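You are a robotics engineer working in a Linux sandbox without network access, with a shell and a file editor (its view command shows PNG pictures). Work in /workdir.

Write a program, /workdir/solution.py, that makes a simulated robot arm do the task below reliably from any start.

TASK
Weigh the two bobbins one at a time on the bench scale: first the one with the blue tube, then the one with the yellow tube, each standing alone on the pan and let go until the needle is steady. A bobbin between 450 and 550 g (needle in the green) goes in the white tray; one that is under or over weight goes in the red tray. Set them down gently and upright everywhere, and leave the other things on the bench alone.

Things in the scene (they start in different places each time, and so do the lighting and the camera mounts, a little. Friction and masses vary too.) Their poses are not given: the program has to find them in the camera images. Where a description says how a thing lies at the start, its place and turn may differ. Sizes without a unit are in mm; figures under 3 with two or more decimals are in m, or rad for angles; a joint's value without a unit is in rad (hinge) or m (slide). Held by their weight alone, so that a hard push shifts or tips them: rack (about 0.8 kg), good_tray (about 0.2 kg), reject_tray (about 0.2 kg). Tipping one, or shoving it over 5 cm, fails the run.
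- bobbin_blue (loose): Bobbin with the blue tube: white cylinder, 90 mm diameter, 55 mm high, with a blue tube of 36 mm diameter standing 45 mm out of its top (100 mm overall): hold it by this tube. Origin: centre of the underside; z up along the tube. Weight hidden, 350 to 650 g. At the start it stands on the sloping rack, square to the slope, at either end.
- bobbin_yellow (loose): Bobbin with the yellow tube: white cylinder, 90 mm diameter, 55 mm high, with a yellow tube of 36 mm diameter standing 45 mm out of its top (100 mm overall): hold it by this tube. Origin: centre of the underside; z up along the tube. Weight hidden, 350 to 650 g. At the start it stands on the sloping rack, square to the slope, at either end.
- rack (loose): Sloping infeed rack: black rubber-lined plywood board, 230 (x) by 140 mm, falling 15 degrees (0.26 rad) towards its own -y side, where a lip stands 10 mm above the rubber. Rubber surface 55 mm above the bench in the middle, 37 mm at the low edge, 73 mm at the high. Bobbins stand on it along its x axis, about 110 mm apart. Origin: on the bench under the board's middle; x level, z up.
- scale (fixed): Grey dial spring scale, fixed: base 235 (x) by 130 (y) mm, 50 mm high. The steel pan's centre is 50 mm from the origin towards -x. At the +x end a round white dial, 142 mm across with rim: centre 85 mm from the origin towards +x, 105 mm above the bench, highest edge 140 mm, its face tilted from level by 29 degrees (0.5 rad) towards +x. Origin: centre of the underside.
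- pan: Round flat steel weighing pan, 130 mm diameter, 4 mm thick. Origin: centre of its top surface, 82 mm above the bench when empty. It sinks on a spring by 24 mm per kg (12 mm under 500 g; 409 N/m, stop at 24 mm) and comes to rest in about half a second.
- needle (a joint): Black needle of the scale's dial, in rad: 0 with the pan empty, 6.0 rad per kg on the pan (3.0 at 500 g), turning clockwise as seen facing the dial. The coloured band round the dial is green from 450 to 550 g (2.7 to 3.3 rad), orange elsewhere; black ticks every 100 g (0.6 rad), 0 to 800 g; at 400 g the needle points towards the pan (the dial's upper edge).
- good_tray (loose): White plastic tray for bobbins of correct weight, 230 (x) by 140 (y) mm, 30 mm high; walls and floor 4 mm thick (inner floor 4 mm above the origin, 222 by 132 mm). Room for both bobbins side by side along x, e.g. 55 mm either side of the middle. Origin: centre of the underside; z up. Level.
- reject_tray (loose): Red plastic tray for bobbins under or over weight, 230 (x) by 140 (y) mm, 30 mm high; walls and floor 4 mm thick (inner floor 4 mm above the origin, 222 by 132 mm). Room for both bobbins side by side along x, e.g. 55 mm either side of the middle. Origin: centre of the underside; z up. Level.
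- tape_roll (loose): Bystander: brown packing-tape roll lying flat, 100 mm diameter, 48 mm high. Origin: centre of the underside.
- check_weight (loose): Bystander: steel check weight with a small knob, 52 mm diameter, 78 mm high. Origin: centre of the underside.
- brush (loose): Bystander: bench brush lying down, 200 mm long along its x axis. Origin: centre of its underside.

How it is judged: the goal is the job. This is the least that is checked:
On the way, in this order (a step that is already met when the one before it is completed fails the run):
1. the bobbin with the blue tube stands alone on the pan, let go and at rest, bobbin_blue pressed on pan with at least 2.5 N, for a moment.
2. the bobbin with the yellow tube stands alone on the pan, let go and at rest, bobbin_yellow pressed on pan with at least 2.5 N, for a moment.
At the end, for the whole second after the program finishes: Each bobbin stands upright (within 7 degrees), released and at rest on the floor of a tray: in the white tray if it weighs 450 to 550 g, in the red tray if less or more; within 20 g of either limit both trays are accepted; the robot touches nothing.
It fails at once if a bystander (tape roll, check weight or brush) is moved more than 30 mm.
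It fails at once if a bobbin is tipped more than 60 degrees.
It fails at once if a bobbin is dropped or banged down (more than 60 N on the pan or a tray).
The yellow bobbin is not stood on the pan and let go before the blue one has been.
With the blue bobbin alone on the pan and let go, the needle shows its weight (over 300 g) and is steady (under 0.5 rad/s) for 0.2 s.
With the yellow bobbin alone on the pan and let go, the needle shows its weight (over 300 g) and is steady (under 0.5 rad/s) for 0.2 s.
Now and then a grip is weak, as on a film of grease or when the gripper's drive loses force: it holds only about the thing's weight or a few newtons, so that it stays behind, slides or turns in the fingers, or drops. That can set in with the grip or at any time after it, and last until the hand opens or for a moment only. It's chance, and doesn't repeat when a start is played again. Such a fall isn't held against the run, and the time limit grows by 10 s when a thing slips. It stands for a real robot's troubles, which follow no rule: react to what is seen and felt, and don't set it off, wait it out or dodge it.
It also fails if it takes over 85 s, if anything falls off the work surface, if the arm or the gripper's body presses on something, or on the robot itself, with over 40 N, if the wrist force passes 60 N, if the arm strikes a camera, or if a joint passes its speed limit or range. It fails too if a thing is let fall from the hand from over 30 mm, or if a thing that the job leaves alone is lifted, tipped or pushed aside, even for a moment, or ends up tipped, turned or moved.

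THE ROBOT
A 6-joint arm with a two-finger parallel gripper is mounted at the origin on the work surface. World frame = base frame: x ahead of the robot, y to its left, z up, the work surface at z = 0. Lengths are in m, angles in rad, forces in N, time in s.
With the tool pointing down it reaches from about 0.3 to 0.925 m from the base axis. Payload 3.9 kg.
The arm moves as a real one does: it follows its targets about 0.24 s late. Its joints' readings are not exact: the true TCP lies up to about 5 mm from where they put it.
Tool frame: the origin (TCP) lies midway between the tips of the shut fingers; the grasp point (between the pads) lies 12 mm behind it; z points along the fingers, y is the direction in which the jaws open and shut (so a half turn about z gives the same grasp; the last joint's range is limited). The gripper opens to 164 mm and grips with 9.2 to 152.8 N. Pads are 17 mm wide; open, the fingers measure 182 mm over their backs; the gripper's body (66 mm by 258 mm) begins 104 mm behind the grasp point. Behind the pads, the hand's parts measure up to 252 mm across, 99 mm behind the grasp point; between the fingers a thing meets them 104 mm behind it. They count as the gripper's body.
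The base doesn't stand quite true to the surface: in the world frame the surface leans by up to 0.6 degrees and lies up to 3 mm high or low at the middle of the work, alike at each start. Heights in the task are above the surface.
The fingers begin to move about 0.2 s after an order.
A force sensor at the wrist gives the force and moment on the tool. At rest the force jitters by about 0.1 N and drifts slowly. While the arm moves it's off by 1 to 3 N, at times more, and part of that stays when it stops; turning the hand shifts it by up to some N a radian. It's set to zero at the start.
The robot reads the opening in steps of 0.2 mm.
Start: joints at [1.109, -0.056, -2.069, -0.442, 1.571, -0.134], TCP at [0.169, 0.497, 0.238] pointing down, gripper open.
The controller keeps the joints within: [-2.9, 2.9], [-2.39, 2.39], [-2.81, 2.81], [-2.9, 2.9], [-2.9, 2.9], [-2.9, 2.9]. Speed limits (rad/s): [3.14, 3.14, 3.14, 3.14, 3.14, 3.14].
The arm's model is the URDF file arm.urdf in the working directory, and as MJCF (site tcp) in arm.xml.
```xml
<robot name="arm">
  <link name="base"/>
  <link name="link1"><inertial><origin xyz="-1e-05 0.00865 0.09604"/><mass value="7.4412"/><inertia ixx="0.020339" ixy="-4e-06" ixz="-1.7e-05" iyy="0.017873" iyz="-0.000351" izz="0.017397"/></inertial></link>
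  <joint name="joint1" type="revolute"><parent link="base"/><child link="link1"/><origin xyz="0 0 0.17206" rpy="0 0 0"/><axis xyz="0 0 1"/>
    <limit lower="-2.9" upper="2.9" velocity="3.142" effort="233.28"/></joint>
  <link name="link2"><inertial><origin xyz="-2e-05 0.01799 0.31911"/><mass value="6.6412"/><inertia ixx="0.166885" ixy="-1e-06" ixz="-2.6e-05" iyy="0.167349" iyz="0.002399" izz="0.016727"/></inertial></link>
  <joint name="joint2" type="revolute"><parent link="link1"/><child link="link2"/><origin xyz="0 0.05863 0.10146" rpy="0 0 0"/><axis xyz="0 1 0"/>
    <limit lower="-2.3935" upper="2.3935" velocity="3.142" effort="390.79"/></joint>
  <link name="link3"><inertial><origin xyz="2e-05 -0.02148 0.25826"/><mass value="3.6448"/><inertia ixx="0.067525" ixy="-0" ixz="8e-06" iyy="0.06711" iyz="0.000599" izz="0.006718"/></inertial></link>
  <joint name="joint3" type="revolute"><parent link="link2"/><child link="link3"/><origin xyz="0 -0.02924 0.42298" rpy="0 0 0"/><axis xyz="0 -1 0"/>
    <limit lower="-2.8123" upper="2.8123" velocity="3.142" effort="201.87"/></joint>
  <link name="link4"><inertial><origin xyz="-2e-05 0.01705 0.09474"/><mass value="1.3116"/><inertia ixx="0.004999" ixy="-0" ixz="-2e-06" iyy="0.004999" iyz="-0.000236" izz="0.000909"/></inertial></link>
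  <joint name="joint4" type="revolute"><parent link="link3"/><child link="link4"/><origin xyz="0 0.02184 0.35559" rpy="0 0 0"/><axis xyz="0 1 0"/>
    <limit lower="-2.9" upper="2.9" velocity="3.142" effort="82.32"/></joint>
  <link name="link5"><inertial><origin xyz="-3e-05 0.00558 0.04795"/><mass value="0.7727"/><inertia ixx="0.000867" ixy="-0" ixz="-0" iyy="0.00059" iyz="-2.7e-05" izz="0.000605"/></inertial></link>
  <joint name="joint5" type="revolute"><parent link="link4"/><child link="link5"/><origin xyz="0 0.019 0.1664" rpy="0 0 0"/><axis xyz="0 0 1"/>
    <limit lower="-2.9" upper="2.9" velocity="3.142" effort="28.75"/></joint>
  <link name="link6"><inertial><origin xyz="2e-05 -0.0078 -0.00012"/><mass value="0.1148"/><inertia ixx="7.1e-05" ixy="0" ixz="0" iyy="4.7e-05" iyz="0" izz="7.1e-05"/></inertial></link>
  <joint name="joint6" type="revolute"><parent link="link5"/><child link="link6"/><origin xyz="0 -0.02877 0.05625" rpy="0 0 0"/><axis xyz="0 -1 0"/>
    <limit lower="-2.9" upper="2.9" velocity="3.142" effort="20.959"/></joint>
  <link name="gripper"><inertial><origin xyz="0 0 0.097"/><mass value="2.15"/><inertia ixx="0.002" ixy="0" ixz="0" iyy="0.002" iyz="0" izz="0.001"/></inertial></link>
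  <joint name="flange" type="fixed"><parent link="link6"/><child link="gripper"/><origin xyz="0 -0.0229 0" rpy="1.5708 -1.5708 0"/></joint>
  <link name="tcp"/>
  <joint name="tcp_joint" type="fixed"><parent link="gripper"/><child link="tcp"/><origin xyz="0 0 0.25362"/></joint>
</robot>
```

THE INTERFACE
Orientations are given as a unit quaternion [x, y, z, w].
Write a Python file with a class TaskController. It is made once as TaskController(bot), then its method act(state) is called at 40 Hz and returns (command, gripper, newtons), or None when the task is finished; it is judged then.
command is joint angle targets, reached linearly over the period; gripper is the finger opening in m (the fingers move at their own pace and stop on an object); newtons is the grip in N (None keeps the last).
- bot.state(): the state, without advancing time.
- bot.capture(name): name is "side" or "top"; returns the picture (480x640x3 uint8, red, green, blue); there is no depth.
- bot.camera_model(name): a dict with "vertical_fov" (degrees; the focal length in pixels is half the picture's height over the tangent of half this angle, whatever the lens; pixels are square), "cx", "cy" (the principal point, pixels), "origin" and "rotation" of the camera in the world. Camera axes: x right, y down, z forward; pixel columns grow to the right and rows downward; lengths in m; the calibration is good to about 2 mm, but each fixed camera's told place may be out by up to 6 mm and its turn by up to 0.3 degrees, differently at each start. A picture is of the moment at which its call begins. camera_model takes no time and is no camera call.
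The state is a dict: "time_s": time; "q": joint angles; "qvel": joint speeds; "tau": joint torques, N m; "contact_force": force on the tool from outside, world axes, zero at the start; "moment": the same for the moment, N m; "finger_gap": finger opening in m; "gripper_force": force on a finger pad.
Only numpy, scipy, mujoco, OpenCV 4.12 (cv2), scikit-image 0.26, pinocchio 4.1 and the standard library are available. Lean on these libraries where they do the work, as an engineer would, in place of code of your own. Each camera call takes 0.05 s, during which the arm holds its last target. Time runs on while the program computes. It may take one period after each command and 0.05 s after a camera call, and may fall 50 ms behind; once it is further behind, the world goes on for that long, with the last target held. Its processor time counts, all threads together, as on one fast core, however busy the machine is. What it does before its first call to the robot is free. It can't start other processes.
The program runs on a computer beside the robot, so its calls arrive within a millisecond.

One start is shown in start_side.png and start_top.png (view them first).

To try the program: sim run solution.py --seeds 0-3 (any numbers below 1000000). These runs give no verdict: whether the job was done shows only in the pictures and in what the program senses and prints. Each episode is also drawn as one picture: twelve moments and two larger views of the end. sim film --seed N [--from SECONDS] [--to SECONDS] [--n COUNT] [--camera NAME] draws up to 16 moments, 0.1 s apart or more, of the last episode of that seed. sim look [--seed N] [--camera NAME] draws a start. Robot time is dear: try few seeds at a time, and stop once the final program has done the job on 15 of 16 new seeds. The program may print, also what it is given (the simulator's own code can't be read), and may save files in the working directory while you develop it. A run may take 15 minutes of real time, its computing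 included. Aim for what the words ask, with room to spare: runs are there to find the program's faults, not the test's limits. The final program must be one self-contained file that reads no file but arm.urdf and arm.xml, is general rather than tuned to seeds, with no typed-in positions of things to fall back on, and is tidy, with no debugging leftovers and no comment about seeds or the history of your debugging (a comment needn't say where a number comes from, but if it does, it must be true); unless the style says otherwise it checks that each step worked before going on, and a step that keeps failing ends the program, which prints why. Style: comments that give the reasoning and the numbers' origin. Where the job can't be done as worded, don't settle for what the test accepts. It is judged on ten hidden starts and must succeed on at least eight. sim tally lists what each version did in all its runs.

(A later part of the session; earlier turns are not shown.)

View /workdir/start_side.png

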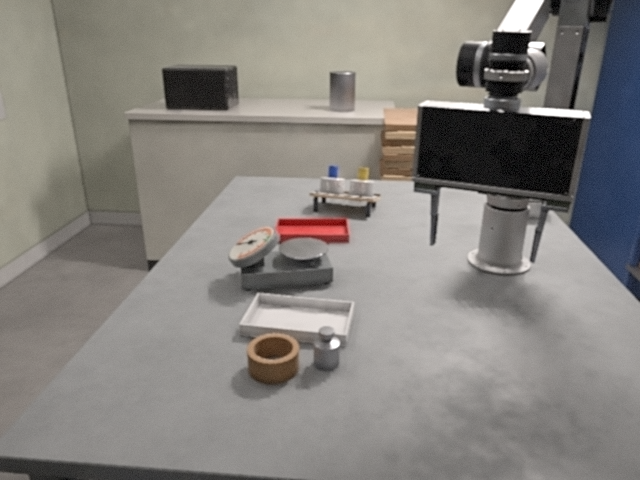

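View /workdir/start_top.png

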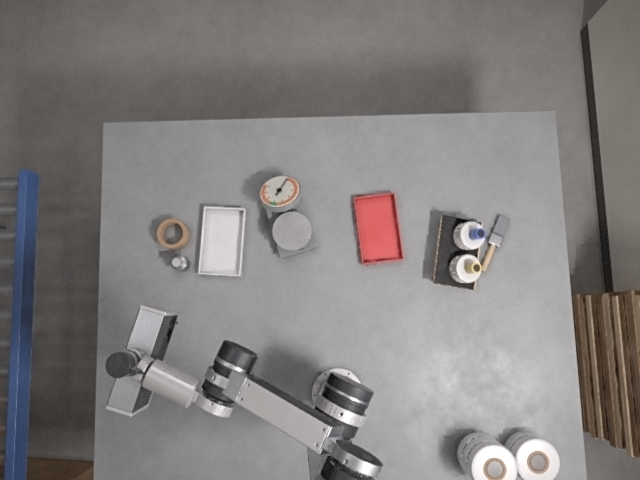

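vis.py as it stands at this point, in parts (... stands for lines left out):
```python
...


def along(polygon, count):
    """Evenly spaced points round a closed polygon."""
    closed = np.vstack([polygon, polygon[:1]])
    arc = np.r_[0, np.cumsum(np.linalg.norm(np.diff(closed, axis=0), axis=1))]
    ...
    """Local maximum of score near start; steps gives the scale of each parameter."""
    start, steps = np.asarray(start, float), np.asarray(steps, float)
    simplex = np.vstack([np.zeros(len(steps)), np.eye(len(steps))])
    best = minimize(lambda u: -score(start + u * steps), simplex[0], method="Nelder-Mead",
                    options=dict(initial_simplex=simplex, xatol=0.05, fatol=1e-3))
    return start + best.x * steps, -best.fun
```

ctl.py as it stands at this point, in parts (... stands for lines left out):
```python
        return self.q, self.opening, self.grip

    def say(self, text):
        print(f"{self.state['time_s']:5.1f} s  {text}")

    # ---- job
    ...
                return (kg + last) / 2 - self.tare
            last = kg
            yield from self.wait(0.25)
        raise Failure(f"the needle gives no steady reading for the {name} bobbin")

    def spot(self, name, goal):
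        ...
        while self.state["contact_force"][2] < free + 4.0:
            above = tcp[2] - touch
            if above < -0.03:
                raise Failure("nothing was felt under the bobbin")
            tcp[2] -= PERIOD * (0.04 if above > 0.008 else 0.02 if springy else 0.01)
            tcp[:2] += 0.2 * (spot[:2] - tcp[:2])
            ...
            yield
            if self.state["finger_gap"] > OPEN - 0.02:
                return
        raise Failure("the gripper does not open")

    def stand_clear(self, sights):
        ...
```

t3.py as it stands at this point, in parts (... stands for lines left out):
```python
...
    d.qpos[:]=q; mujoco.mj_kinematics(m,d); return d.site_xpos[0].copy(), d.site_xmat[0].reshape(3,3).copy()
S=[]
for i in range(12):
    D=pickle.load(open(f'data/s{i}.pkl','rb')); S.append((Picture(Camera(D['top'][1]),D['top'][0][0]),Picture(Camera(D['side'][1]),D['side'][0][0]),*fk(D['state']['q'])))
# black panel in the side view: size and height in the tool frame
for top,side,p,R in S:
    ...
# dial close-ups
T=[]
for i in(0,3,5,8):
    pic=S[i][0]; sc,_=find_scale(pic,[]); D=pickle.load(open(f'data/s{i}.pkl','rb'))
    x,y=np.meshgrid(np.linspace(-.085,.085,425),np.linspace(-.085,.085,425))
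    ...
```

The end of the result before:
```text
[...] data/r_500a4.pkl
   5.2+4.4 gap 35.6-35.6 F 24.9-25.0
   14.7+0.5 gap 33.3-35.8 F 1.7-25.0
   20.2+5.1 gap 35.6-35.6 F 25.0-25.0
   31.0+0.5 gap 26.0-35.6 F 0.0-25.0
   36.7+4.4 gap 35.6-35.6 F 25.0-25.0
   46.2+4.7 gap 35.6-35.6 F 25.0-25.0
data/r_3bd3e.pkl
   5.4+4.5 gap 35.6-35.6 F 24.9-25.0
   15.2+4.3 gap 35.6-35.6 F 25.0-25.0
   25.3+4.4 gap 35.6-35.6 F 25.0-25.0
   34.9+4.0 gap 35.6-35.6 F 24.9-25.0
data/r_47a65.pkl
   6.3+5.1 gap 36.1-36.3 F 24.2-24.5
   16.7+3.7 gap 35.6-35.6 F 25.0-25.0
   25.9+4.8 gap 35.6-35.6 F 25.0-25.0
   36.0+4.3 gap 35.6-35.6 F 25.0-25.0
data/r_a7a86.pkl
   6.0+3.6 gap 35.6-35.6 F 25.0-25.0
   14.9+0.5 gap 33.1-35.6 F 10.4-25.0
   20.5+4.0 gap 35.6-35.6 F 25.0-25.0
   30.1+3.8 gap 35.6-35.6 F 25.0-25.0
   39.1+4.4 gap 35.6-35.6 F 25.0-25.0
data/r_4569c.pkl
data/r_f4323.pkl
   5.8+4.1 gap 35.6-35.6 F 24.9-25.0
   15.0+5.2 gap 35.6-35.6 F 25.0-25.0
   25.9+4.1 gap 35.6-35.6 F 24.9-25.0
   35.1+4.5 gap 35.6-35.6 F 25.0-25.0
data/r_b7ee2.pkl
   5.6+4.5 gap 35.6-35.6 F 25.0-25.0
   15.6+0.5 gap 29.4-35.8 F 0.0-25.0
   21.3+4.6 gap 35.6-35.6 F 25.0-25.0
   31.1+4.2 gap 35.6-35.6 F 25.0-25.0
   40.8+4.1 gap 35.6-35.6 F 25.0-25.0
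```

```bash
cd /workdir; cat > solution.py <<'E'
"""Weigh two bobbins on a dial scale and sort them into trays.

Everything is found in the top camera's picture, by fitting the outlines of the known
shapes. That camera's told pose can be 15 mm out at the bench (6 mm plus 0.3 degrees at
1.8 m), too much for 17 mm pads, so the hand is found in the same pictures and the
difference is taken off every target. Positions are thus kept as the camera sees them.

Each transfer is: pick, carry, set down by feel, let go, stand clear, look. What the look
shows decides what comes next, so a bobbin that slipped is fetched from wherever it is.
Units are m, rad, kg, N and s.
"""
from collections import namedtuple

import cv2
import mujoco
import numpy as np
from scipy.ndimage import map_coordinates
from scipy.optimize import minimize
from scipy.spatial.transform import Rotation

cv2.setNumThreads(1)  # the time of all threads is charged, so more of them gain nothing

# ---- From the task description. Sizes called _X and _Y are half lengths. ----
PERIOD, JOINT_SPEED = 0.025, 3.14
NAMES = ("blue", "yellow")
BODY_R, BODY_H, TUBE_R, BOBBIN_H = 0.045, 0.055, 0.018, 0.100
BOARD_X, BOARD_Y, BOARD_Z, SLOPE = 0.115, 0.070, 0.055, 0.26
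TRAY_X, TRAY_Y, TRAY_H, TRAY_WALL = 0.115, 0.070, 0.030, 0.004
BASE_X, BASE_Y, BASE_H = 0.1175, 0.065, 0.050
PAN_CENTRE, PAN_R = np.array([-0.050, 0.0, 0.082]), 0.065
PAN_SINK = 0.012  # under 500 g; the other weights are within 4 mm of this
DIAL_CENTRE, DIAL_R, DIAL_TILT, DIAL_TOP = np.array([0.085, 0.0, 0.105]), 0.071, 0.5, 0.140
RAD_PER_KG, KG_AT_TOP, GOOD_KG = 6.0, 0.4, (0.45, 0.55)
BYSTANDER_H = 0.078  # the tallest; they are not located, so it is allowed for everywhere
PAD_DEPTH = 0.012  # grasp point behind the TCP

# ---- Measured in the cameras' pictures. Heights on the hand are behind the TCP. ----
FACE_R, BAND_R, HUB_R, NEEDLE_LIFT = 0.066, 0.053, 0.008, 0.005
DARK_END_R = {"yellow": 0.013, "blue": 0.016}  # the bore; the blue rim looks dark as well
HAND_X, HAND_Y, HAND_TOP, HAND_BOTTOM, END_PLATE_Y = 0.032, 0.129, 0.253, 0.125, 0.1255
CAP_R, CAP_TOP, CAP_BOTTOM = 0.028, 0.369, 0.346  # the black cap on the wrist

# ---- Choices ----
OPEN = 0.080  # 22 mm clear on either side of the tube
GRIP = 25.0  # four times the heaviest bobbin's weight at each pad
FIRM_GRIP = 80.0  # for a bobbin held across its tube, whose weight twists the pads
GRASP_HEIGHT = BODY_H + 0.024  # fingertips 12 mm above the body: room for height errors
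HOVER = 0.060  # lifts the fingertips 27 mm above the tube
SLIDE_ROOM = 0.040  # a bobbin can hang up to 33 mm lower before it leaves the fingers
SLOT = 0.053  # in a tray: leaves 13 mm to the end wall and 16 mm between two bobbins
MIN_RADIUS = 0.31  # the arm reaches from about 0.3 m
FREE_SPEED, CARRY_SPEED, APPROACH_SPEED, ACCELERATION = 0.8, 0.6, 0.13, 1.5
TRIES = 5

UP = np.array([0.0, 0.0, 1.0])
DIAL_NORMAL = np.array([np.sin(DIAL_TILT), 0.0, np.cos(DIAL_TILT)])
TURN = np.linspace(0, 2 * np.pi, 32, endpoint=False)

# foot: centre of the underside; axes: z along the tube; on: what it stands squarely on, or None.
Bobbin = namedtuple("Bobbin", "foot axes on")


class Failure(Exception):
    """The job cannot go on; the message says why."""


class Slipped(Exception):
    """The bobbin is not, or no longer, between the fingers."""


# ======================================== Geometry ========================================

def rot(axis, angle):
    return Rotation.from_euler(axis, angle).as_matrix()


def turned(rotation_vector):
    return cv2.Rodrigues(np.asarray(rotation_vector, float))[0]


def turn_between(axes, goal_axes):
    return Rotation.from_matrix(goal_axes @ axes.T).as_rotvec()


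def unit(v):
    return v / np.linalg.norm(v)


def angle_between(a, b):
    return np.arccos(np.clip(a @ b, -1, 1))


def place(points, pose):
    """World position of a thing's points, for its pose (x, y, yaw) on the bench."""
    return points @ turned(pose[2] * UP).T + [pose[0], pose[1], 0]


def unplace(points, pose):
    return (points - [pose[0], pose[1], 0]) @ turned(pose[2] * UP)


def circle(radius, z=0.0):
    return np.c_[radius * np.cos(TURN), radius * np.sin(TURN), np.full_like(TURN, z)]


def cylinder(radius, z0, z1):
    return np.vstack([circle(radius, z0), circle(radius, z1)])


def rectangle(x, y, z=0.0):
    return np.array([[x, y, z], [-x, y, z], [-x, -y, z], [x, -y, z]])


def box(x, y, z0, z1):
    return np.vstack([rectangle(x, y, z0), rectangle(x, y, z1)])


def along(polygon, count):
    """Evenly spaced points round a closed polygon."""
    closed = np.vstack([polygon, polygon[:1]])
    arc = np.r_[0, np.cumsum(np.linalg.norm(np.diff(closed, axis=0), axis=1))]
    at = (np.arange(count) + 0.5) * arc[-1] / count
    return np.stack([np.interp(at, arc, column) for column in closed.T], axis=1)


def on_dial(kg, radius):
    """Points of the dial's face, in the scale's frame, at given readings and radii."""
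    angle, radius = np.broadcast_arrays(RAD_PER_KG * (kg - KG_AT_TOP), radius)
    top = np.array([-np.cos(DIAL_TILT), 0, np.sin(DIAL_TILT)])
    right = np.cross(top, DIAL_NORMAL)
    way = np.cos(angle)[..., None] * top + np.sin(angle)[..., None] * right
    return DIAL_CENTRE + radius[..., None] * way


def distance_to_segment(point, a, b):
    t = np.clip((point - a) @ (b - a) / max((b - a) @ (b - a), 1e-9), 0, 1)
    return np.linalg.norm(point - a - t * (b - a))


def hand_axes(up, jaws):
    """Tool axes with the fingers pointing against up and the jaws opening nearest to jaws."""
    y = unit(jaws - up * (jaws @ up))
    return np.column_stack([np.cross(y, -up), y, -up])


BODY = cylinder(BODY_R, 0, BODY_H)
TUBE = cylinder(TUBE_R, BODY_H, BOBBIN_H)
TUBE_MIDDLE = (BODY_H + BOBBIN_H) / 2
BOARD = rectangle(BOARD_X, BOARD_Y - 0.003) @ rot("x", SLOPE).T + BOARD_Z * UP  # less the lip
WORK_AREA = rectangle(0.35, 0.80, 0.1) + [0.58, 0, 0]  # the bench within reach, ahead of the arm


# ========================================= Vision =========================================

def sample(image, uv):
    return map_coordinates(image, [uv[..., 1], uv[..., 0]], order=1, mode="nearest")


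def agreement(differences, contrast):
    """Mean of differences squashed to -1..1, so that no single glint or shadow dominates."""
    return np.mean(np.arctan(differences / contrast)) * 2 / np.pi


def maximise(score, start, steps):
    """Local maximum of score near start, and its value. steps scales the parameters."""
    start, steps = np.asarray(start, float), np.asarray(steps, float)
    simplex = np.vstack([np.zeros(len(steps)), np.eye(len(steps))])
    best = minimize(lambda u: -score(start + u * steps), simplex[0], method="Nelder-Mead",
                    options=dict(initial_simplex=simplex, xatol=0.05, fatol=1e-3))
    return start + best.x * steps, -best.fun


def best_shift(score, start, reach, step=0.003):
    """Grid search over the first two parameters; 3 mm is about one pixel at the bench."""
    offsets = np.arange(-reach, reach + step / 2, step)
    rest = np.zeros(len(start) - 2)
    return max((start + np.r_[a, b, rest] for a in offsets for b in offsets), key=score)


def fit_pose(score, start, what, least):
    """Refine a pose (x, y, yaw). least is about half of what a true fit scores."""
    pose, quality = maximise(score, best_shift(score, start, 0.009), (0.003, 0.003, 0.03))
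    if quality < least:
        raise Failure(f"the {what} cannot be made out in the picture")
    return pose


class Picture:
    """A picture, split into lightness, redness and yellowness (Lab), with its camera."""

    def __init__(self, model, rgb):
        self.eye = np.array(model["origin"], float)
        self.axes = Rotation.from_quat(model["rotation"]).as_matrix()
        self.focal = rgb.shape[0] / 2 / np.tan(np.radians(model["vertical_fov"]) / 2)
        self.centre = np.array([model["cx"], model["cy"]])
        self.light, red, yellow = cv2.split(cv2.cvtColor(rgb, cv2.COLOR_RGB2Lab).astype(np.float32))
        # Most of the work area is grey bench, so its median is the tint of the lighting.
        bench = self.mask(WORK_AREA)
        self.red, self.yellow = red - np.median(red[bench]), yellow - np.median(yellow[bench])
        # Wood, tape and the dial's band are yellowish too, but they have red in them.
        self.tint = {"blue": -self.yellow, "yellow": self.yellow - np.maximum(self.red, 0)}

    def project(self, points):
        local = (points - self.eye) @ self.axes
        return self.centre + self.focal * local[..., :2] / local[..., 2:]

    def on_plane(self, uv, point, normal=UP):
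        ray = self.axes @ np.r_[(uv - self.centre) / self.focal, 1]
        return self.eye + ray * ((point - self.eye) @ normal) / (ray @ normal)

    def mask(self, points):
        """The pixels inside the silhouette of a convex set of points."""
        hull = cv2.convexHull(self.project(points).astype(np.int32))
        return cv2.fillConvexPoly(np.zeros(self.light.shape, np.uint8), hull, 1) > 0

    def at(self, channel, points):
        return sample(channel, self.project(points))

    def steps(self, channel, points, count=64):
        """Inside minus outside, at count places round the silhouette of a convex set."""
        uv = along(cv2.convexHull(self.project(points).astype(np.float32))[:, 0], count)
        tangent = np.roll(uv, -1, 0) - np.roll(uv, 1, 0)
        out = tangent[:, ::-1] * [1, -1] / np.linalg.norm(tangent, axis=1, keepdims=True)
        inside, outside = sample(channel, np.stack([uv - 0.8 * out, uv + 0.8 * out]))
        return inside - outside

    def largest_patch(self, mask, what):
        """Outline of the largest patch of mask in the work area; thin lines do not count."""
        mask = (mask & self.mask(WORK_AREA)).astype(np.uint8)
        mask = cv2.morphologyEx(mask, cv2.MORPH_OPEN, np.ones((7, 7), np.uint8))
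        outlines = cv2.findContours(mask, cv2.RETR_EXTERNAL, cv2.CHAIN_APPROX_NONE)[0]
        if not outlines:
            raise Failure(f"the {what} is not in the picture")
        return max(outlines, key=cv2.contourArea)[:, 0]

    def search(self, patterns, z, period, taken):
        """Rough pose (x, y, yaw) of a shape, by correlating a plan view at height z with
        patterns of (channel, points, weights). Poses of other things in taken are avoided."""
        cell, half = 0.004, 36
        low, high = WORK_AREA.min(axis=0), WORK_AREA.max(axis=0)
        x, y = np.meshgrid(np.arange(low[0], high[0], cell), np.arange(low[1], high[1], cell))
        uv = self.project(np.dstack([x, y, np.full_like(x, z)])).astype(np.float32)
        plans = [cv2.remap(channel, uv, None, cv2.INTER_LINEAR) for channel, _, _ in patterns]
        free = np.all([np.hypot(x - pose[0], y - pose[1]) > 0.12 for pose in taken], axis=0)
        found = []
        for yaw in np.arange(0, period, period / 40):
            total = 0
            for plan, (_, points, weights) in zip(plans, patterns):
                cells = np.round(place(points, (0, 0, yaw)) / cell).astype(int) + half
                kernel = np.zeros((2 * half + 1, 2 * half + 1), np.float32)
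                np.add.at(kernel, (cells[:, 1], cells[:, 0]), weights)
                total = total + cv2.filter2D(plan, -1, kernel, borderType=cv2.BORDER_CONSTANT)
            i = np.argmax(np.where(free, total, -np.inf))
            found.append((total.flat[i], x.flat[i], y.flat[i], yaw))
        return np.array(max(found)[1:])


def find_red_tray(pic):
    outline = [pic.on_plane(uv, TRAY_H * UP)[:2] for uv in pic.largest_patch(pic.red > 22, "red tray")]
    centre, size, degrees = cv2.minAreaRect(np.float32(outline))
    start = np.r_[centre, np.radians(degrees + 90 * (size[0] < size[1]))]
    shape = box(TRAY_X, TRAY_Y, 0, TRAY_H)
    return fit_pose(lambda pose: agreement(pic.steps(pic.red, place(shape, pose)), 10), start, "red tray", 0.25)


def find_white_tray(pic, taken):
    """Its floor can be as grey as the bench, but its rim is always a thin bright line."""
    lines = cv2.morphologyEx(pic.light, cv2.MORPH_TOPHAT, np.ones((5, 5), np.uint8))
    lines = cv2.GaussianBlur(np.minimum(lines, 30), (0, 0), 1)
    rim = along(rectangle(TRAY_X - TRAY_WALL / 2, TRAY_Y - TRAY_WALL / 2), 120)
    start = pic.search([(lines, np.vstack([rim, rim / 2]), np.repeat([1.0, -1.0], 120))], TRAY_H, np.pi, taken)
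    outer, inner = (rectangle(TRAY_X - d, TRAY_Y - d, TRAY_H) for d in (-0.001, TRAY_WALL + 0.001))

    def score(pose):
        return agreement(np.r_[pic.steps(pic.light, place(outer, pose)), -pic.steps(pic.light, place(inner, pose))], 25)
    return fit_pose(score, start, "white tray", 0.25)


def find_scale(pic, taken):
    """The coloured band finds the dial; the hub, the face and the pan make the pose exact."""
    pivot = DIAL_CENTRE * [1, 1, 0]  # fitted about the dial, so that yaw only swings the pan
    kg = np.arange(0.005, 0.8, 0.01)
    redness = np.where((kg > GOOD_KG[0]) & (kg < GOOD_KG[1]), -3.0, 1.0)  # the green is short
    band, middle = on_dial(kg, BAND_R) - pivot, on_dial(kg, BAND_R / 2) - pivot
    ones = np.ones(len(kg))
    start = pic.search([(np.clip(pic.red, -12, 12), np.vstack([band, middle]), np.r_[redness, -ones]),
                        (pic.light / 30, middle, ones)], DIAL_CENTRE[2], 2 * np.pi, taken)
    face = on_dial(TURN / RAD_PER_KG, FACE_R) - pivot
    hub = on_dial(TURN / RAD_PER_KG, HUB_R) + NEEDLE_LIFT * DIAL_NORMAL - pivot
    pan = circle(PAN_R) + PAN_CENTRE - pivot

    def score(pose):
        return (np.mean(redness * pic.at(pic.red, place(band, pose))) / 30
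                + agreement(pic.steps(pic.light, place(face, pose)), 30)
                - 0.5 * agreement(pic.steps(pic.light, place(hub, pose), 16), 30)
                + 1.5 * agreement(np.abs(pic.steps(pic.light, place(pan, pose))), 15))

    start = best_shift(score, start, 0.009)
    start = max((start + [0, 0, turn] for turn in np.arange(-0.3, 0.3, 0.015)), key=score)
    pose = fit_pose(score, start, "scale", 1.3)
    return np.r_[place(-pivot, pose)[:2], pose[2]]


def read_dial(pic, scale):
    """The needle's reading in kg, or None if no spoke from the hub is clearly the darkest."""
    dark = cv2.morphologyEx(pic.light, cv2.MORPH_BLACKHAT, np.ones((9, 9), np.uint8))

    def darkness(points, shift):
        return pic.at(dark, place(points + NEEDLE_LIFT * DIAL_NORMAL, scale + np.r_[shift, 0]))

    # A centre 2 mm out would be 10 g out, so the hub is found afresh.
    hub = on_dial(TURN / RAD_PER_KG, 0.7 * HUB_R)
    shift, _ = maximise(lambda u: darkness(hub, u).mean(), np.zeros(2), (0.002, 0.002))
    kg = np.arange(-0.1, 0.9, 0.002)
    radii = np.linspace(0.020, 0.044, 12)  # between the needle's tail and the band
    profile = np.sqrt(darkness(on_dial(kg[:, None], radii), shift)).mean(axis=1) ** 2
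    near = np.abs(kg - kg[np.argmax(profile)]) < 0.05
    if profile.max() < 1.5 * profile[~near].max() + 5:
        return None
    return np.average(kg, weights=np.maximum(profile - profile.max() / 2, 0) * near)


def find_tube(tint, mask):
    """Pixel at the middle of the most strongly tinted patch in mask, or None if it is faint."""
    tint = cv2.GaussianBlur(tint, (0, 0), 2) * mask
    _, peak, _, (u, v) = cv2.minMaxLoc(tint)
    if peak < 6:  # half of the faintest tube seen
        return None
    labels = cv2.connectedComponents((tint > peak / 2).astype(np.uint8))[1]
    return np.argwhere(labels == labels[v, u]).mean(axis=0)[::-1]


def find_rack(pic):
    """The black board. Its long axis leaves two ways for the slope; the bobbins stand low."""
    black = pic.light < 0.55 * np.median(pic.light[pic.mask(WORK_AREA)])
    around = circle(0.16) + pic.on_plane(pic.largest_patch(black, "rack").mean(axis=0), BOARD_Z * UP)
    pixels = [find_tube(pic.tint[name], pic.mask(around)) for name in NAMES]
    if any(uv is None for uv in pixels):
        raise Failure("the two bobbins are not to be seen on the rack")
    a, b = (pic.on_plane(uv, (BOARD_Z + TUBE_MIDDLE) * UP) for uv in pixels)
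    yaw = np.arctan2(*(b - a)[1::-1])
    # The tubes are about 40 mm downhill of the middle: 20 mm to the foot, 20 mm of lean.
    starts = [np.r_[place(np.array([0, 0.04, 0]), (*(a + b)[:2] / 2, way))[:2], way] for way in (yaw, yaw + np.pi)]
    start, _ = max((maximise(lambda pose: rack_score(pic, pose), start, (0.006, 0.006, 0.04)) for start in starts),
                   key=lambda fit: fit[1])
    return refit_rack(pic, start)


def rack_score(pic, pose):
    return -agreement(pic.steps(pic.light, place(BOARD, pose)), 30)


def refit_rack(pic, pose):
    return fit_pose(lambda p: rack_score(pic, p), pose, "rack", 0.22)


def bobbin_score(pic, name, foot, axes):
    """A white body, a coloured tube and, where it faces the camera, a dark bore."""
    facing = np.clip(2 * axes[:, 2] @ unit(pic.eye - foot), 0, 1)
    end = circle(DARK_END_R[name], BOBBIN_H)
    return (agreement(pic.steps(pic.light, BODY @ axes.T + foot), 50)
            + 0.5 * agreement(pic.steps(pic.tint[name], TUBE @ axes.T + foot, 24), 10)
            - 0.5 * facing * agreement(pic.steps(pic.light, end @ axes.T + foot, 24), 50))


def fit_standing(pic, name, uv, point, axes):
    """Foot and score of a bobbin, with its tube near pixel uv, that stands on a given plane."""
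    up = axes[:, 2]
    foot = pic.on_plane(uv, point + TUBE_MIDDLE * up, up) - TUBE_MIDDLE * up

    def score(shift):
        return bobbin_score(pic, name, foot + axes[:, :2] @ shift, axes)
    shift, quality = maximise(score, best_shift(score, np.zeros(2), 0.006), (0.002, 0.002))
    return foot + axes[:, :2] @ shift, quality


def fit_fallen(pic, name, tube):
    """Foot, axes and score of a bobbin at any tilt with the middle of its tube near tube."""
    def pose(u):
        axes = turned([u[2], u[3], 0])
        return tube + [u[0], u[1], 0] - TUBE_MIDDLE * axes[:, 2], axes

    def score(u):
        return bobbin_score(pic, name, *pose(u))
    starts = [np.array([0, 0, tilt * np.cos(way), tilt * np.sin(way)])
              for tilt in np.radians([12, 24, 36, 50, 90, 120]) for way in TURN]
    fits = [maximise(score, best_shift(score, start, 0.006), (0.002, 0.002, 0.08, 0.08))
            for start in sorted(starts, key=score)[-4:]]
    best, quality = max(fits, key=lambda fit: fit[1])
    return *pose(best), quality


def find_hand(pic, tcp, axes, start, reach):
    """How far (x, y) from its place by the joints the camera sees the hand, or None.
    The grey body alone can be lost on the grey bench; the black cap and the bright end
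    plates settle it."""
    ends = np.array([[[x, side * (END_PLATE_Y + d), -HAND_TOP] for x in np.linspace(-0.028, 0.028, 10)
                      for side in (-1, 1)] for d in (0, -0.006, 0.006)])
    parts = (cylinder(CAP_R, -CAP_TOP, -CAP_BOTTOM), rectangle(HAND_X, HAND_Y, -HAND_TOP),
             box(HAND_X, HAND_Y, -HAND_TOP, -HAND_BOTTOM), ends)

    def score(shift):
        cap, top, body, plates = (part @ axes.T + tcp + np.r_[shift, 0] for part in parts)
        plates = pic.at(pic.light, plates)
        return (agreement(np.abs([pic.steps(pic.light, part, 120) for part in (top, body)]), 30)
                - agreement(pic.steps(pic.light, cap, 40), 40) + 0.5 * agreement(plates[0] - plates[1:], 25))
    shift, quality = maximise(score, best_shift(score, start, reach), (0.0015, 0.0015))
    return shift if quality > 0.6 else None  # true fits score 0.9 or more


class Scene:
    """Where the things are, as the top camera sees them."""

    def __init__(self, pic):
        red, self.rack = find_red_tray(pic), find_rack(pic)
        self.scale = find_scale(pic, [red, self.rack])
        self.trays = {"red": red, "white": find_white_tray(pic, [red, self.rack, self.scale])}
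        self.pan, self.dial = place(PAN_CENTRE, self.scale), place(DIAL_CENTRE, self.scale)
        # The empty reading is taken off later ones, which cancels an error in the scale's yaw.
        self.zero = read_dial(pic, self.scale)
        if self.zero is None or abs(self.zero) > 0.03:
            raise Failure("the empty scale does not read zero")
        # Colour that is there without the bobbins (tape, brush, dial) is not a tube's.
        rack_area = place(box(BOARD_X + 0.01, BOARD_Y + 0.02, BOARD_Z, BOARD_Z + BOBBIN_H), self.rack)
        self.backdrop = {name: np.maximum(pic.tint[name], 0) * ~pic.mask(rack_area) for name in NAMES}
        self.bobbins = {name: self.locate(pic, name, rack_area, may_have_fallen=False) for name in NAMES}
        if not all(bobbin and bobbin.on == "rack" for bobbin in self.bobbins.values()):
            raise Failure("the two bobbins are not standing on the rack")

    def refresh(self, pic):
        """After a fall anything loose may have been shifted."""
        red, self.rack = find_red_tray(pic), refit_rack(pic, self.rack)
        self.trays = {"red": red, "white": find_white_tray(pic, [red, self.rack, self.scale])}
        for name in NAMES:
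            bobbin = self.locate(pic, name, WORK_AREA)
            if bobbin is None:
                raise Failure(f"the {name} bobbin is nowhere to be seen")
            self.bobbins[name] = bobbin

    def supports(self):
        """Name, point and axes of each plane to stand on, and the half sizes for the foot."""
        yield "rack", np.r_[self.rack[:2], BOARD_Z], rot("z", self.rack[2]) @ rot("x", SLOPE), (BOARD_X, BOARD_Y)
        yield "pan", self.pan - PAN_SINK * UP, rot("z", self.scale[2]), (PAN_R - 0.01, PAN_R - 0.01)
        inset = TRAY_WALL + BODY_R - 0.004  # 4 mm for the errors of the two fits
        for name, tray in self.trays.items():
            yield name, np.r_[tray[:2], TRAY_WALL], rot("z", tray[2]), (TRAY_X - inset, TRAY_Y - inset)

    def locate(self, pic, name, region, may_have_fallen=True):
        """The bobbin whose tube is inside region, or None."""
        uv = find_tube(pic.tint[name] - self.backdrop[name], pic.mask(region))
        if uv is None:
            return None
        standing = []
        for support, point, axes, size in self.supports():
            if np.linalg.norm(pic.on_plane(uv, point + TUBE_MIDDLE * UP)[:2] - point[:2]) < 0.16:
                foot, quality = fit_standing(pic, name, uv, point, axes)
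                if np.all(np.abs((foot - point) @ axes[:, :2]) < size):
                    standing.append((quality, Bobbin(foot, axes, support)))
        if not standing:
            foot, quality = fit_standing(pic, name, uv, np.zeros(3), np.eye(3))
            if not self.surface(foot + circle(BODY_R - 0.005), name).any():
                standing.append((quality, Bobbin(foot, np.eye(3), "bench")))
        quality, bobbin = max(standing, key=lambda fit: fit[0], default=(0, None))
        if may_have_fallen:
            tube = pic.on_plane(uv, bobbin.foot + TUBE_MIDDLE * UP if bobbin else TUBE_MIDDLE * UP)
            foot, axes, free_quality = fit_fallen(pic, name, tube)
            # With two more parameters the free fit always gains a little; it must gain clearly.
            if not bobbin or (free_quality > quality + 0.1 and angle_between(axes[:, 2], bobbin.axes[:, 2]) > 0.2):
                quality, bobbin = free_quality, Bobbin(self.landed(name, pic.eye, foot, axes), axes, None)
        return bobbin if quality > 0.25 else None  # white on the white tray scores about 0.5

    def landed(self, name, eye, foot, axes):
        """One camera gives no depth: slide the bobbin down the line of sight until it touches.
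        It is taken 3 mm thinner, so that it does not catch on a wall that it lies beside."""
        skin = np.vstack([circle(BODY_R - 0.003, z) for z in np.linspace(0, BODY_H, 12)]
                         + [circle(r) for r in np.arange(0.004, BODY_R - 0.003, 0.004)] + [TUBE]) @ axes.T
        down = (foot - eye) / (eye - foot)[2]
        foot = foot + down * (foot[2] - 0.2)
        while np.all((skin + foot)[:, 2] > self.surface(skin + foot, name) + 0.003):
            foot = foot + 0.002 * down
        return foot

    def surface(self, points, ignore):
        """Height of what is under each point, leaving out the bobbin called ignore."""
        x, y, _ = unplace(points, self.rack).T
        heights = [((abs(x) < BOARD_X) & (abs(y) < BOARD_Y)) * (BOARD_Z + y * np.tan(SLOPE))]
        x, y, _ = unplace(points, self.scale).T
        heights += [((abs(x) < BASE_X) & (abs(y) < BASE_Y)) * BASE_H,
                    (np.hypot(x - PAN_CENTRE[0], y) < PAN_R) * (PAN_CENTRE[2] - PAN_SINK),
                    (np.hypot(x - DIAL_CENTRE[0], y) < DIAL_R) * (DIAL_CENTRE[2] - (x - DIAL_CENTRE[0]) * np.tan(DIAL_TILT))]
        for tray in self.trays.values():
            x, y, _ = unplace(points, tray).T
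            inside = np.minimum(TRAY_X - abs(x), TRAY_Y - abs(y))
            heights.append((inside > 0) * np.where(inside < TRAY_WALL, TRAY_H, TRAY_WALL))
        for name, bobbin in getattr(self, "bobbins", {}).items():
            for part, radius in ((BODY, BODY_R), (TUBE, TUBE_R)) if name != ignore else ():
                part = part @ bobbin.axes.T + bobbin.foot
                heights.append((np.linalg.norm((points - part.mean(axis=0))[:, :2], axis=1) < radius) * part[:, 2].max())
        return np.max(heights, axis=0)

    def tallest(self, a, b, radius, ignore=None):
        """Height of the tallest thing within radius of the way from a to b."""
        swath = (np.linspace(a, b, 50)[:, None] + np.vstack([circle(r) for r in np.linspace(0, radius, 5)])).reshape(-1, 3)
        return max(self.surface(swath, ignore).max(), BYSTANDER_H, PAN_CENTRE[2])

    def slot(self, name, goal):
        """Where to stand a bobbin on the pan or in a tray, and the yaw of that thing."""
        if goal == "pan":
            return self.pan, self.scale[2]
        tray = self.trays[goal]
        other = next(bobbin for key, bobbin in self.bobbins.items() if key != name)
        ends = place(np.array([[SLOT, 0, TRAY_WALL], [-SLOT, 0, TRAY_WALL]]), tray)
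        if other.on == goal:
            return max(ends, key=lambda end: np.linalg.norm(end - other.foot)), tray[2]
        # The first leaves room for the second; the second, if alone, takes the middle.
        return (max(ends, key=np.linalg.norm) if name == NAMES[0] else ends.mean(axis=0)), tray[2]


# ========================================== Arm ===========================================

class Arm:
    """Kinematics and paths."""

    # Inside the controller's ranges; joints 3 and 4 more so, to keep the hand off the arm.
    LIMITS = np.array([2.8, 2.3, 2.6, 2.1, 2.8, 2.8])
    HAND = np.array([[0, y, -z] for y in np.linspace(-0.11, 0.11, 7) for z in (HAND_BOTTOM, HAND_TOP)])

    def __init__(self):
        self.model = mujoco.MjModel.from_xml_path("arm.xml")
        self.data = mujoco.MjData(self.model)

    def pose(self, q):
        self.data.qpos[:] = q
        mujoco.mj_kinematics(self.model, self.data)
        return self.data.site_xpos[0].copy(), self.data.site_xmat[0].reshape(3, 3).copy()

    def solve(self, tcp, axes, q):
        """Joint angles near q for a tool pose, by Newton's method, or None if there are none."""
        jacobian = np.zeros((6, 6))
        for _ in range(40):
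            at, held = self.pose(q)
            error = np.r_[tcp - at, cv2.Rodrigues(axes @ held.T)[0].ravel()]
            if np.abs(error).max() < 5e-5:
                wrist_clear = self.data.xpos[4:, 2].min() > DIAL_TOP + 0.08
                return q if wrist_clear and np.all(np.abs(q) < self.LIMITS) else None
            mujoco.mj_comPos(self.model, self.data)
            mujoco.mj_jacSite(self.model, self.data, jacobian[:3], jacobian[3:], 0)
            step = np.linalg.solve(jacobian, error)
            q = q + step * min(1, 0.4 / np.abs(step).max())
        return None

    def path(self, q, way, speed):
        """Joint targets, one a period, from q through the tool poses in way, or None.
        Each leg is a minimum-jerk move, whose peak speed is 1.875 d/T and peak acceleration
        5.77 d/T^2. Legs overlap by 40 % of the shorter, which rounds the corners a little."""
        start, start_axes = tcp, axes = self.pose(q)
        legs, end, last = [], 0.0, 0.0
        for goal, goal_axes in way:
            shift, turn = goal - tcp, turn_between(axes, goal_axes)
            size = max(np.linalg.norm(shift), 0.3 * np.linalg.norm(turn))  # 0.3 m: wrist to TCP
            if size > 2e-4:
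                span = max(1.875 * size / speed, np.sqrt(5.77 * size / ACCELERATION), 0.15)
                begin = end - 0.4 * min(span, last)
                legs.append((begin, span, shift, turn))
                tcp, axes, end, last = goal, goal_axes, begin + span, span
        targets = [q]
        for t in np.arange(PERIOD, end + 1.5 * PERIOD, PERIOD):
            tcp, axes = start, start_axes
            for begin, span, shift, turn in legs:
                u = min(max((t - begin) / span, 0), 1)
                u = u ** 3 * (10 - 15 * u + 6 * u * u)
                tcp, axes = tcp + u * shift, turned(u * turn) @ axes
            targets.append(self.solve(tcp, axes, targets[-1]))
            if targets[-1] is None:
                return None
        # Slow the whole path down if a joint would pass 60 % of its speed limit.
        stretch = max(1, np.abs(np.diff(targets, axis=0)).max() / (0.6 * JOINT_SPEED * PERIOD))
        if stretch > 3:
            return None  # too near a singular pose
        at = np.linspace(0, len(targets) - 1, round((len(targets) - 1) * stretch) + 1)[1:]
        return np.column_stack([np.interp(at, range(len(targets)), joint) for joint in np.transpose(targets)])

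    def hides(self, q, eye, point, radius):
        """Whether the arm, taken as a chain of balls, hides part of a ball from the camera."""
        tcp, axes = self.pose(q)
        joints = self.data.xpos[2:]
        links = np.linspace(joints[:-1], joints[1:], 10).reshape(-1, 3)
        sight = unit(point - eye)
        for parts, thickness in ((links, 0.06), (self.HAND @ axes.T + tcp, 0.045)):
            depth = (parts - eye) @ sight
            aside = np.linalg.norm(parts - eye - np.outer(depth, sight), axis=1)
            if np.any(aside < thickness + radius * depth / np.linalg.norm(point - eye)):
                return True
        return False


# ========================================== Job ===========================================

class TaskController:
    """The steps are generators that set q, opening and grip and yield once a period."""

    def __init__(self, bot):
        self.arm = Arm()
        self.bot = bot
        self.state = bot.state()
        self.eye = np.array(bot.camera_model("top")["origin"])
        self.home = self.q = np.array(self.state["q"])  # from here the arm hides nothing
        self.opening, self.grip, self.holding = OPEN, GRIP, False
        self.offset = np.zeros(3)  # as the camera sees it, minus as the joints have it
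        self.scene = None
        self.job = self.work()

    def act(self, state):
        self.state = state
        try:
            next(self.job)
        except StopIteration:
            return None
        except Failure as failure:
            self.say(f"stopped: {failure}")
            return None
        return self.q, self.opening, self.grip

    def say(self, text):
        print(f"{self.state['time_s']:5.1f} s  {text}")

    def look(self):
        return Picture(self.bot.camera_model("top"), self.bot.capture("top"))

    # ---- The job ----

    def work(self):
        yield from self.insist(self.survey)
        trays = {}
        for name in NAMES:
            yield from self.bring(name, "pan")
            kg = yield from self.weigh(name)
            trays[name] = "white" if GOOD_KG[0] <= kg <= GOOD_KG[1] else "red"
            self.say(f"the {name} bobbin weighs {kg * 1000:.0f} g: {trays[name]} tray")
            yield from self.bring(name, trays[name])
        # A falling second bobbin may have knocked the first one.
        for name in NAMES:
            if not self.stands_on(name, trays[name]):
                yield from self.bring(name, trays[name])
        self.say("done: both bobbins stand in their trays")

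    def insist(self, step):
        """Do a step that depends on a picture, with up to three pictures."""
        for tries_left in (2, 1, 0):
            try:
                return step(self.look())
            except Failure:
                if not tries_left:
                    raise
            yield from self.wait(0.2)

    def survey(self, pic):
        shift = find_hand(pic, *self.arm.pose(self.q), np.zeros(2), 0.024)
        if shift is None:
            raise Failure("the hand cannot be made out in the picture")
        self.offset = np.r_[shift, 0]
        self.scene = Scene(pic)

    def stands_on(self, name, goal):
        bobbin = self.scene.bobbins[name]
        overhangs = goal == "pan" and np.linalg.norm((bobbin.foot - self.scene.pan)[:2]) > PAN_R - BODY_R
        return bobbin.on == goal and not overhangs

    def bring(self, name, goal):
        """Stand a bobbin on the pan or in a tray, and end with the arm clear of it."""
        for _ in range(TRIES):
            spot, yaw = self.scene.slot(name, goal)
            try:
                slant = yield from self.pick(name)
                yield from self.carry(name, slant, spot, yaw)
                yield from self.set_down(spot, slant, springy=goal == "pan")
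            except Slipped:
                self.say(f"the {name} bobbin is not in the fingers")
            yield from self.release()
            yield from self.review(name, spot, goal)
            if self.stands_on(name, goal):
                return
        raise Failure(f"the {name} bobbin did not get to its place ({goal}) in {TRIES} tries")

    def review(self, name, spot, goal):
        """Find out where the bobbin is now. If it is neither where it was taken from nor
        where it was meant to go, it has fallen, and the whole bench is looked at again."""
        expected = [self.scene.bobbins[name].foot, spot]
        near = min(expected, key=lambda foot: np.linalg.norm((foot - self.tcp()[0])[:2]))
        sights = [(near + BODY_H * UP, BODY_R + 0.02)] + [(self.scene.dial, DIAL_R)] * (goal == "pan")
        yield from self.stand_clear(sights)
        bobbin = self.scene.locate(self.look(), name, near + cylinder(BODY_R, BODY_H, BOBBIN_H))
        if bobbin and bobbin.on and np.linalg.norm(bobbin.foot - near) < 0.025:
            self.scene.bobbins[name] = bobbin
            return
        yield from self.stand_clear(None)
        for _ in range(6):  # until two looks agree: it may still be rolling
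            before = self.scene.bobbins[name].foot
            yield from self.insist(self.scene.refresh)
            bobbin = self.scene.bobbins[name]
            if bobbin.on or np.linalg.norm(bobbin.foot - before) < 0.005:
                tilt = np.degrees(angle_between(bobbin.axes[:, 2], UP))
                self.say(f"the {name} bobbin is at {bobbin.foot.round(3)}, tilted {tilt:.0f} degrees")
                return
            yield from self.wait(0.3)
        raise Failure(f"the {name} bobbin does not come to rest")

    def weigh(self, name):
        """Two readings 0.3 s apart must agree to 5 g, which is 0.1 rad/s of the needle."""
        last = None
        for _ in range(10):
            kg = read_dial(self.look(), self.scene.scale)
            if kg is not None and last is not None and kg > 0.3 and abs(kg - last) < 0.005:
                return (kg + last) / 2 - self.scene.zero
            last = kg
            yield from self.wait(0.3)
        raise Failure(f"the needle gives no steady reading for the {name} bobbin")

    # ---- Handling ----

    def grasps(self, bobbin):
        """Hand axes to try, each with its slant: the angle between the fingers and the tube."""
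        up = bobbin.axes[:, 2]
        if bobbin.on:
            # With the jaws across the row the fingers pass the other bobbin and the dial, and
            # on the rack the pads themselves hold the tube against the slope.
            for jaws in (bobbin.axes[:, 1], bobbin.axes[:, 0]):
                yield from ((hand_axes(up, side * jaws), 0.0) for side in (1, -1))
            return
        # For a fallen bobbin the jaws are level, and the hand takes up to 45 degrees of the
        # tilt if it can; the rest is slant, which it makes up when setting the bobbin down.
        tilt, jaws = angle_between(up, UP), unit(np.cross(up, UP) + [0, 1e-6, 0])
        for lean in np.radians([45, 30, 60, 15]):
            slant = max(tilt - lean, 0.0)
            yield from ((hand_axes(turned(slant * jaws) @ up, side * jaws), side * slant) for side in (1, -1))

    def has_room(self, tcp, axes, name):
        """Whether the gripper's body, taken 10 mm larger, is above everything."""
        rims = [along(rectangle(HAND_X + 0.01, HAND_Y + 0.01, -z), 60) for z in (0.105, 0.18, HAND_TOP)]
        points = np.vstack(rims) @ axes.T + tcp
        return np.all(points[:, 2] > np.maximum(self.scene.surface(points, name), BYSTANDER_H))

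    def easiest(self, options):
        """Options (TCP, axes, ...) in their given order, but with those first whose last joint
        is within a quarter turn of zero, that is, whose jaws' y is clockwise about the base."""
        return sorted(options, key=lambda option: option[1][:, 1] @ np.cross(option[0], UP) < 0)

    def pick(self, name):
        bobbin = self.scene.bobbins[name]
        point = bobbin.foot + GRASP_HEIGHT * bobbin.axes[:, 2]
        for grasp, axes, slant in self.easiest([(point + PAD_DEPTH * a[:, 2], a, s) for a, s in self.grasps(bobbin)]):
            hover = grasp - HOVER * axes[:, 2]
            path = self.route(hover, axes, self.hand_height(hover), FREE_SPEED) if self.has_room(grasp, axes, name) else None
            if path is not None and self.arm.solve(grasp - self.offset, axes, path[-1]) is not None:
                break
        else:
            raise Failure(f"the hand cannot get at the {name} bobbin's tube")
        self.opening, self.grip = OPEN, FIRM_GRIP if slant else GRIP
        yield from self.follow(path)
        yield from self.align()
        free = self.state["contact_force"]

        def blocked():  # the sensor is off by up to 3 N in motion
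            return np.linalg.norm(self.state["contact_force"] - free) > 10
        yield from self.follow(self.plan([(hover, axes), (grasp, axes)], APPROACH_SPEED), blocked)
        yield from self.settle(0.002)
        self.opening = 0.0
        yield from self.wait(1.5, lambda: self.state["gripper_force"] > 0.8 * self.grip)
        yield from self.wait(0.15)
        if abs(self.state["finger_gap"] - 2 * TUBE_R) > 0.004:
            raise Slipped
        self.holding = True
        return slant

    def carry(self, name, slant, spot, yaw):
        """Take the bobbin to just above spot, upright, and no higher on the way than needed."""
        here, held = self.tcp()
        point = spot + (GRASP_HEIGHT + SLIDE_ROOM) * UP
        height = self.scene.tallest(here, spot, BODY_R + 0.015, name) + SLIDE_ROOM + GRASP_HEIGHT - PAD_DEPTH
        options = [rot("z", yaw + turn) @ hand_axes(UP, np.array([0, 1.0, 0])) @ rot("y", slant) for turn in TURN[::4]]
        options = [(point + PAD_DEPTH * axes[:, 2], axes) for axes in options]
        if slant:
            options.sort(key=lambda option: np.linalg.norm(turn_between(held, option[1])))
        else:
            options = self.easiest(options[::4]) + options
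        for tcp, axes in options:
            low = tcp - (SLIDE_ROOM + PAN_SINK) * UP
            # The first 25 mm are a short leg of their own, so the bobbin leaves its stand gently.
            path = self.route(tcp, axes, height, CARRY_SPEED, 0.025 * UP) if self.has_room(low, axes, name) else None
            if path is not None and self.arm.solve(low - self.offset, axes, path[-1]) is not None:
                break
        else:
            raise Failure(f"there is no way to carry the {name} bobbin to its place")
        yield from self.follow(path)
        self.grip = GRIP
        yield from self.align()

    def set_down(self, spot, slant, springy):
        """Lower until the support has taken 4 N, about the bobbin's weight. The arm runs on
        for a moment, so the speed is low, the more so where a hard floor is expected."""
        yield from self.settle(0.001)
        free = self.state["contact_force"][2]
        tcp, axes = self.tcp()
        down = spot + GRASP_HEIGHT * UP + PAD_DEPTH * axes[:, 2]
        while self.state["contact_force"][2] < free + 4.0:
            above = tcp[2] - down[2]
            if above < -0.03:  # more than the pan's 10 mm under 4 N plus all height errors
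                raise Failure("nothing was felt under the bobbin")
            tcp[2] -= PERIOD * (0.025 if springy or above > 0.008 else 0.010)
            tcp[:2] += 0.1 * (down[:2] - tcp[:2])
            q = self.arm.solve(tcp - self.offset, axes, self.q)
            if q is None:
                raise Failure("the arm cannot reach down to the bobbin's place")
            self.q = q
            yield from self.tick()
        if not springy:  # take back the travel that the lagging arm has yet to make
            self.q = np.array(self.state["q"])

    def release(self):
        self.holding, self.opening = False, OPEN

        def is_open():
            return self.state["finger_gap"] > OPEN - 0.02
        yield from self.wait(1.5, is_open)
        if not is_open():
            raise Failure("the gripper does not open")

    def stand_clear(self, sights):
        """Draw the fingers back and go to the nearest place from which the camera sees all the
        sights (point, radius); to the start pose if there is none, or if sights is None."""
        here, axes = self.tcp()
        back = -HOVER * axes[:, 2]
        level = hand_axes(UP, axes[:, 1])
        bearings = np.radians([180, 150, -150, 120, -120, 90, -90])
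        for distance, bearing in ((d, b) for d in np.arange(0.1, 0.4, 0.03) for b in bearings) if sights else ():
            park = here + back + distance * turned(bearing * UP)[:, 0]
            if np.hypot(*park[:2]) < MIN_RADIUS:
                continue
            park[2] = max(park[2], self.hand_height(park))
            q = self.arm.solve(park - self.offset, level, self.q)
            if q is not None and not any(self.arm.hides(q, self.eye, *sight) for sight in sights):
                path = self.route(park, level, park[2], FREE_SPEED, back)
                if path is not None:
                    break
        else:
            park, level = self.arm.pose(self.home)
            path = self.route(park + self.offset, level, park[2], FREE_SPEED, back)
        yield from self.follow(path)
        yield from self.settle(0.01)

    def align(self):
        """Measure the camera's offset again, here, where it is about to be used. It changes by
        up to 4 mm across the bench. A hand that leans much shows the camera too little."""
        yield from self.settle(0.003)
        tcp, axes = self.arm.pose(self.state["q"])
        if angle_between(-axes[:, 2], UP) < 0.4:
            shift = find_hand(self.look(), tcp, axes, self.offset[:2], 0.006)
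            if shift is not None:
                self.offset = np.r_[shift, 0]

    # ---- Motion ----

    def tcp(self):
        tcp, axes = self.arm.pose(self.q)
        return tcp + self.offset, axes

    def hand_height(self, goal):
        """Height at which the open fingers pass over everything on the way to goal."""
        return self.scene.tallest(self.tcp()[0], goal, OPEN / 2 + 0.025) + 0.025

    def plan(self, way, speed):
        return self.arm.path(self.q, [(tcp - self.offset, axes) for tcp, axes in way], speed)

    def route(self, goal, goal_axes, height, speed, first=np.zeros(3)):
        """Path by way of the shift first, up to height, across and down to the goal, or None."""
        here, axes = self.tcp()
        here = here + first
        way = [(here, axes), (np.r_[here[:2], max(height, here[2])], axes)]
        if distance_to_segment(np.zeros(2), here[:2], goal[:2]) < MIN_RADIUS - 0.02:
            # Round the base, and high, since that line has not been checked for things.
            corner = unit(unit(here[:2]) + unit(goal[:2])) * (MIN_RADIUS + 0.1)
            halfway = turned(turn_between(axes, goal_axes) / 2) @ axes
            height = max(height, 0.16 + (SLIDE_ROOM + GRASP_HEIGHT if self.holding else 0.025))
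            way[1][0][2] = max(height, here[2])
            way.append((np.r_[corner, height], halfway))
        return self.plan(way + [(np.r_[goal[:2], max(height, goal[2])], goal_axes), (goal, goal_axes)], speed)

    def follow(self, path, stop=lambda: False):
        if path is None:
            raise Failure("the arm cannot make the move within its joints' ranges")
        for self.q in path:
            yield from self.tick()
            if stop():
                self.q = np.array(self.state["q"])
                return

    def tick(self):
        """One period. When a tube slides out, the fingers close on nothing."""
        yield
        if self.holding and self.state["finger_gap"] < 2 * TUBE_R - 0.008:
            raise Slipped

    def wait(self, seconds, until=lambda: False):
        for _ in range(round(seconds / PERIOD)):
            if until():
                return
            yield from self.tick()

    def settle(self, within):
        """Wait for the lagging arm to come within a distance of its target."""
        goal = self.arm.pose(self.q)[0]
        yield from self.wait(1.0, lambda: np.linalg.norm(self.arm.pose(self.state["q"])[0] - goal) < within)
E
cat > t7.py <<'E'
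from solution import *
import pickle,time,glob
A=Arm()
for i in range(12):
    d=pickle.load(open(f'data/s{i}.pkl','rb')); t=time.process_time()
    pic=Picture(d['top'][1],d['top'][0][1]); S=Scene(pic); h=find_hand(pic,*A.pose(d['state']['q']),np.zeros(2),.024)
    t1=time.process_time()-t;t=time.process_time()
    b=[S.locate(pic,n,WORK_AREA) for n in NAMES]
    print(i,'%.2f %.2f'%(t1,time.process_time()-t),(h*1e3).round(1),'%.3f'%S.zero,S.scale.round(2),S.rack.round(2),S.trays['white'].round(2),[k.on for k in b],[np.linalg.norm(k.foot-S.bobbins[n].foot).round(4) for k,n in zip(b,NAMES)])
E
python t7.py
```

```text
Traceback (most recent call last):
  File "/workdir/t7.py", line 6, in <module>
    pic=Picture(d['top'][1],d['top'][0][1]); S=Scene(pic); h=find_hand(pic,*A.pose(d['state']['q']),np.zeros(2),.024)
                                               ~~~~~^^^^^
  File "/workdir/solution.py", line 415, in __init__
    red, self.rack = find_red_tray(pic), find_rack(pic)
                                         ~~~~~~~~~^^^^^
  File "/workdir/solution.py", line 339, in find_rack
    raise Failure("the two bobbins are not to be seen on the rack")
solution.Failure: the two bobbins are not to be seen on the rack
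```

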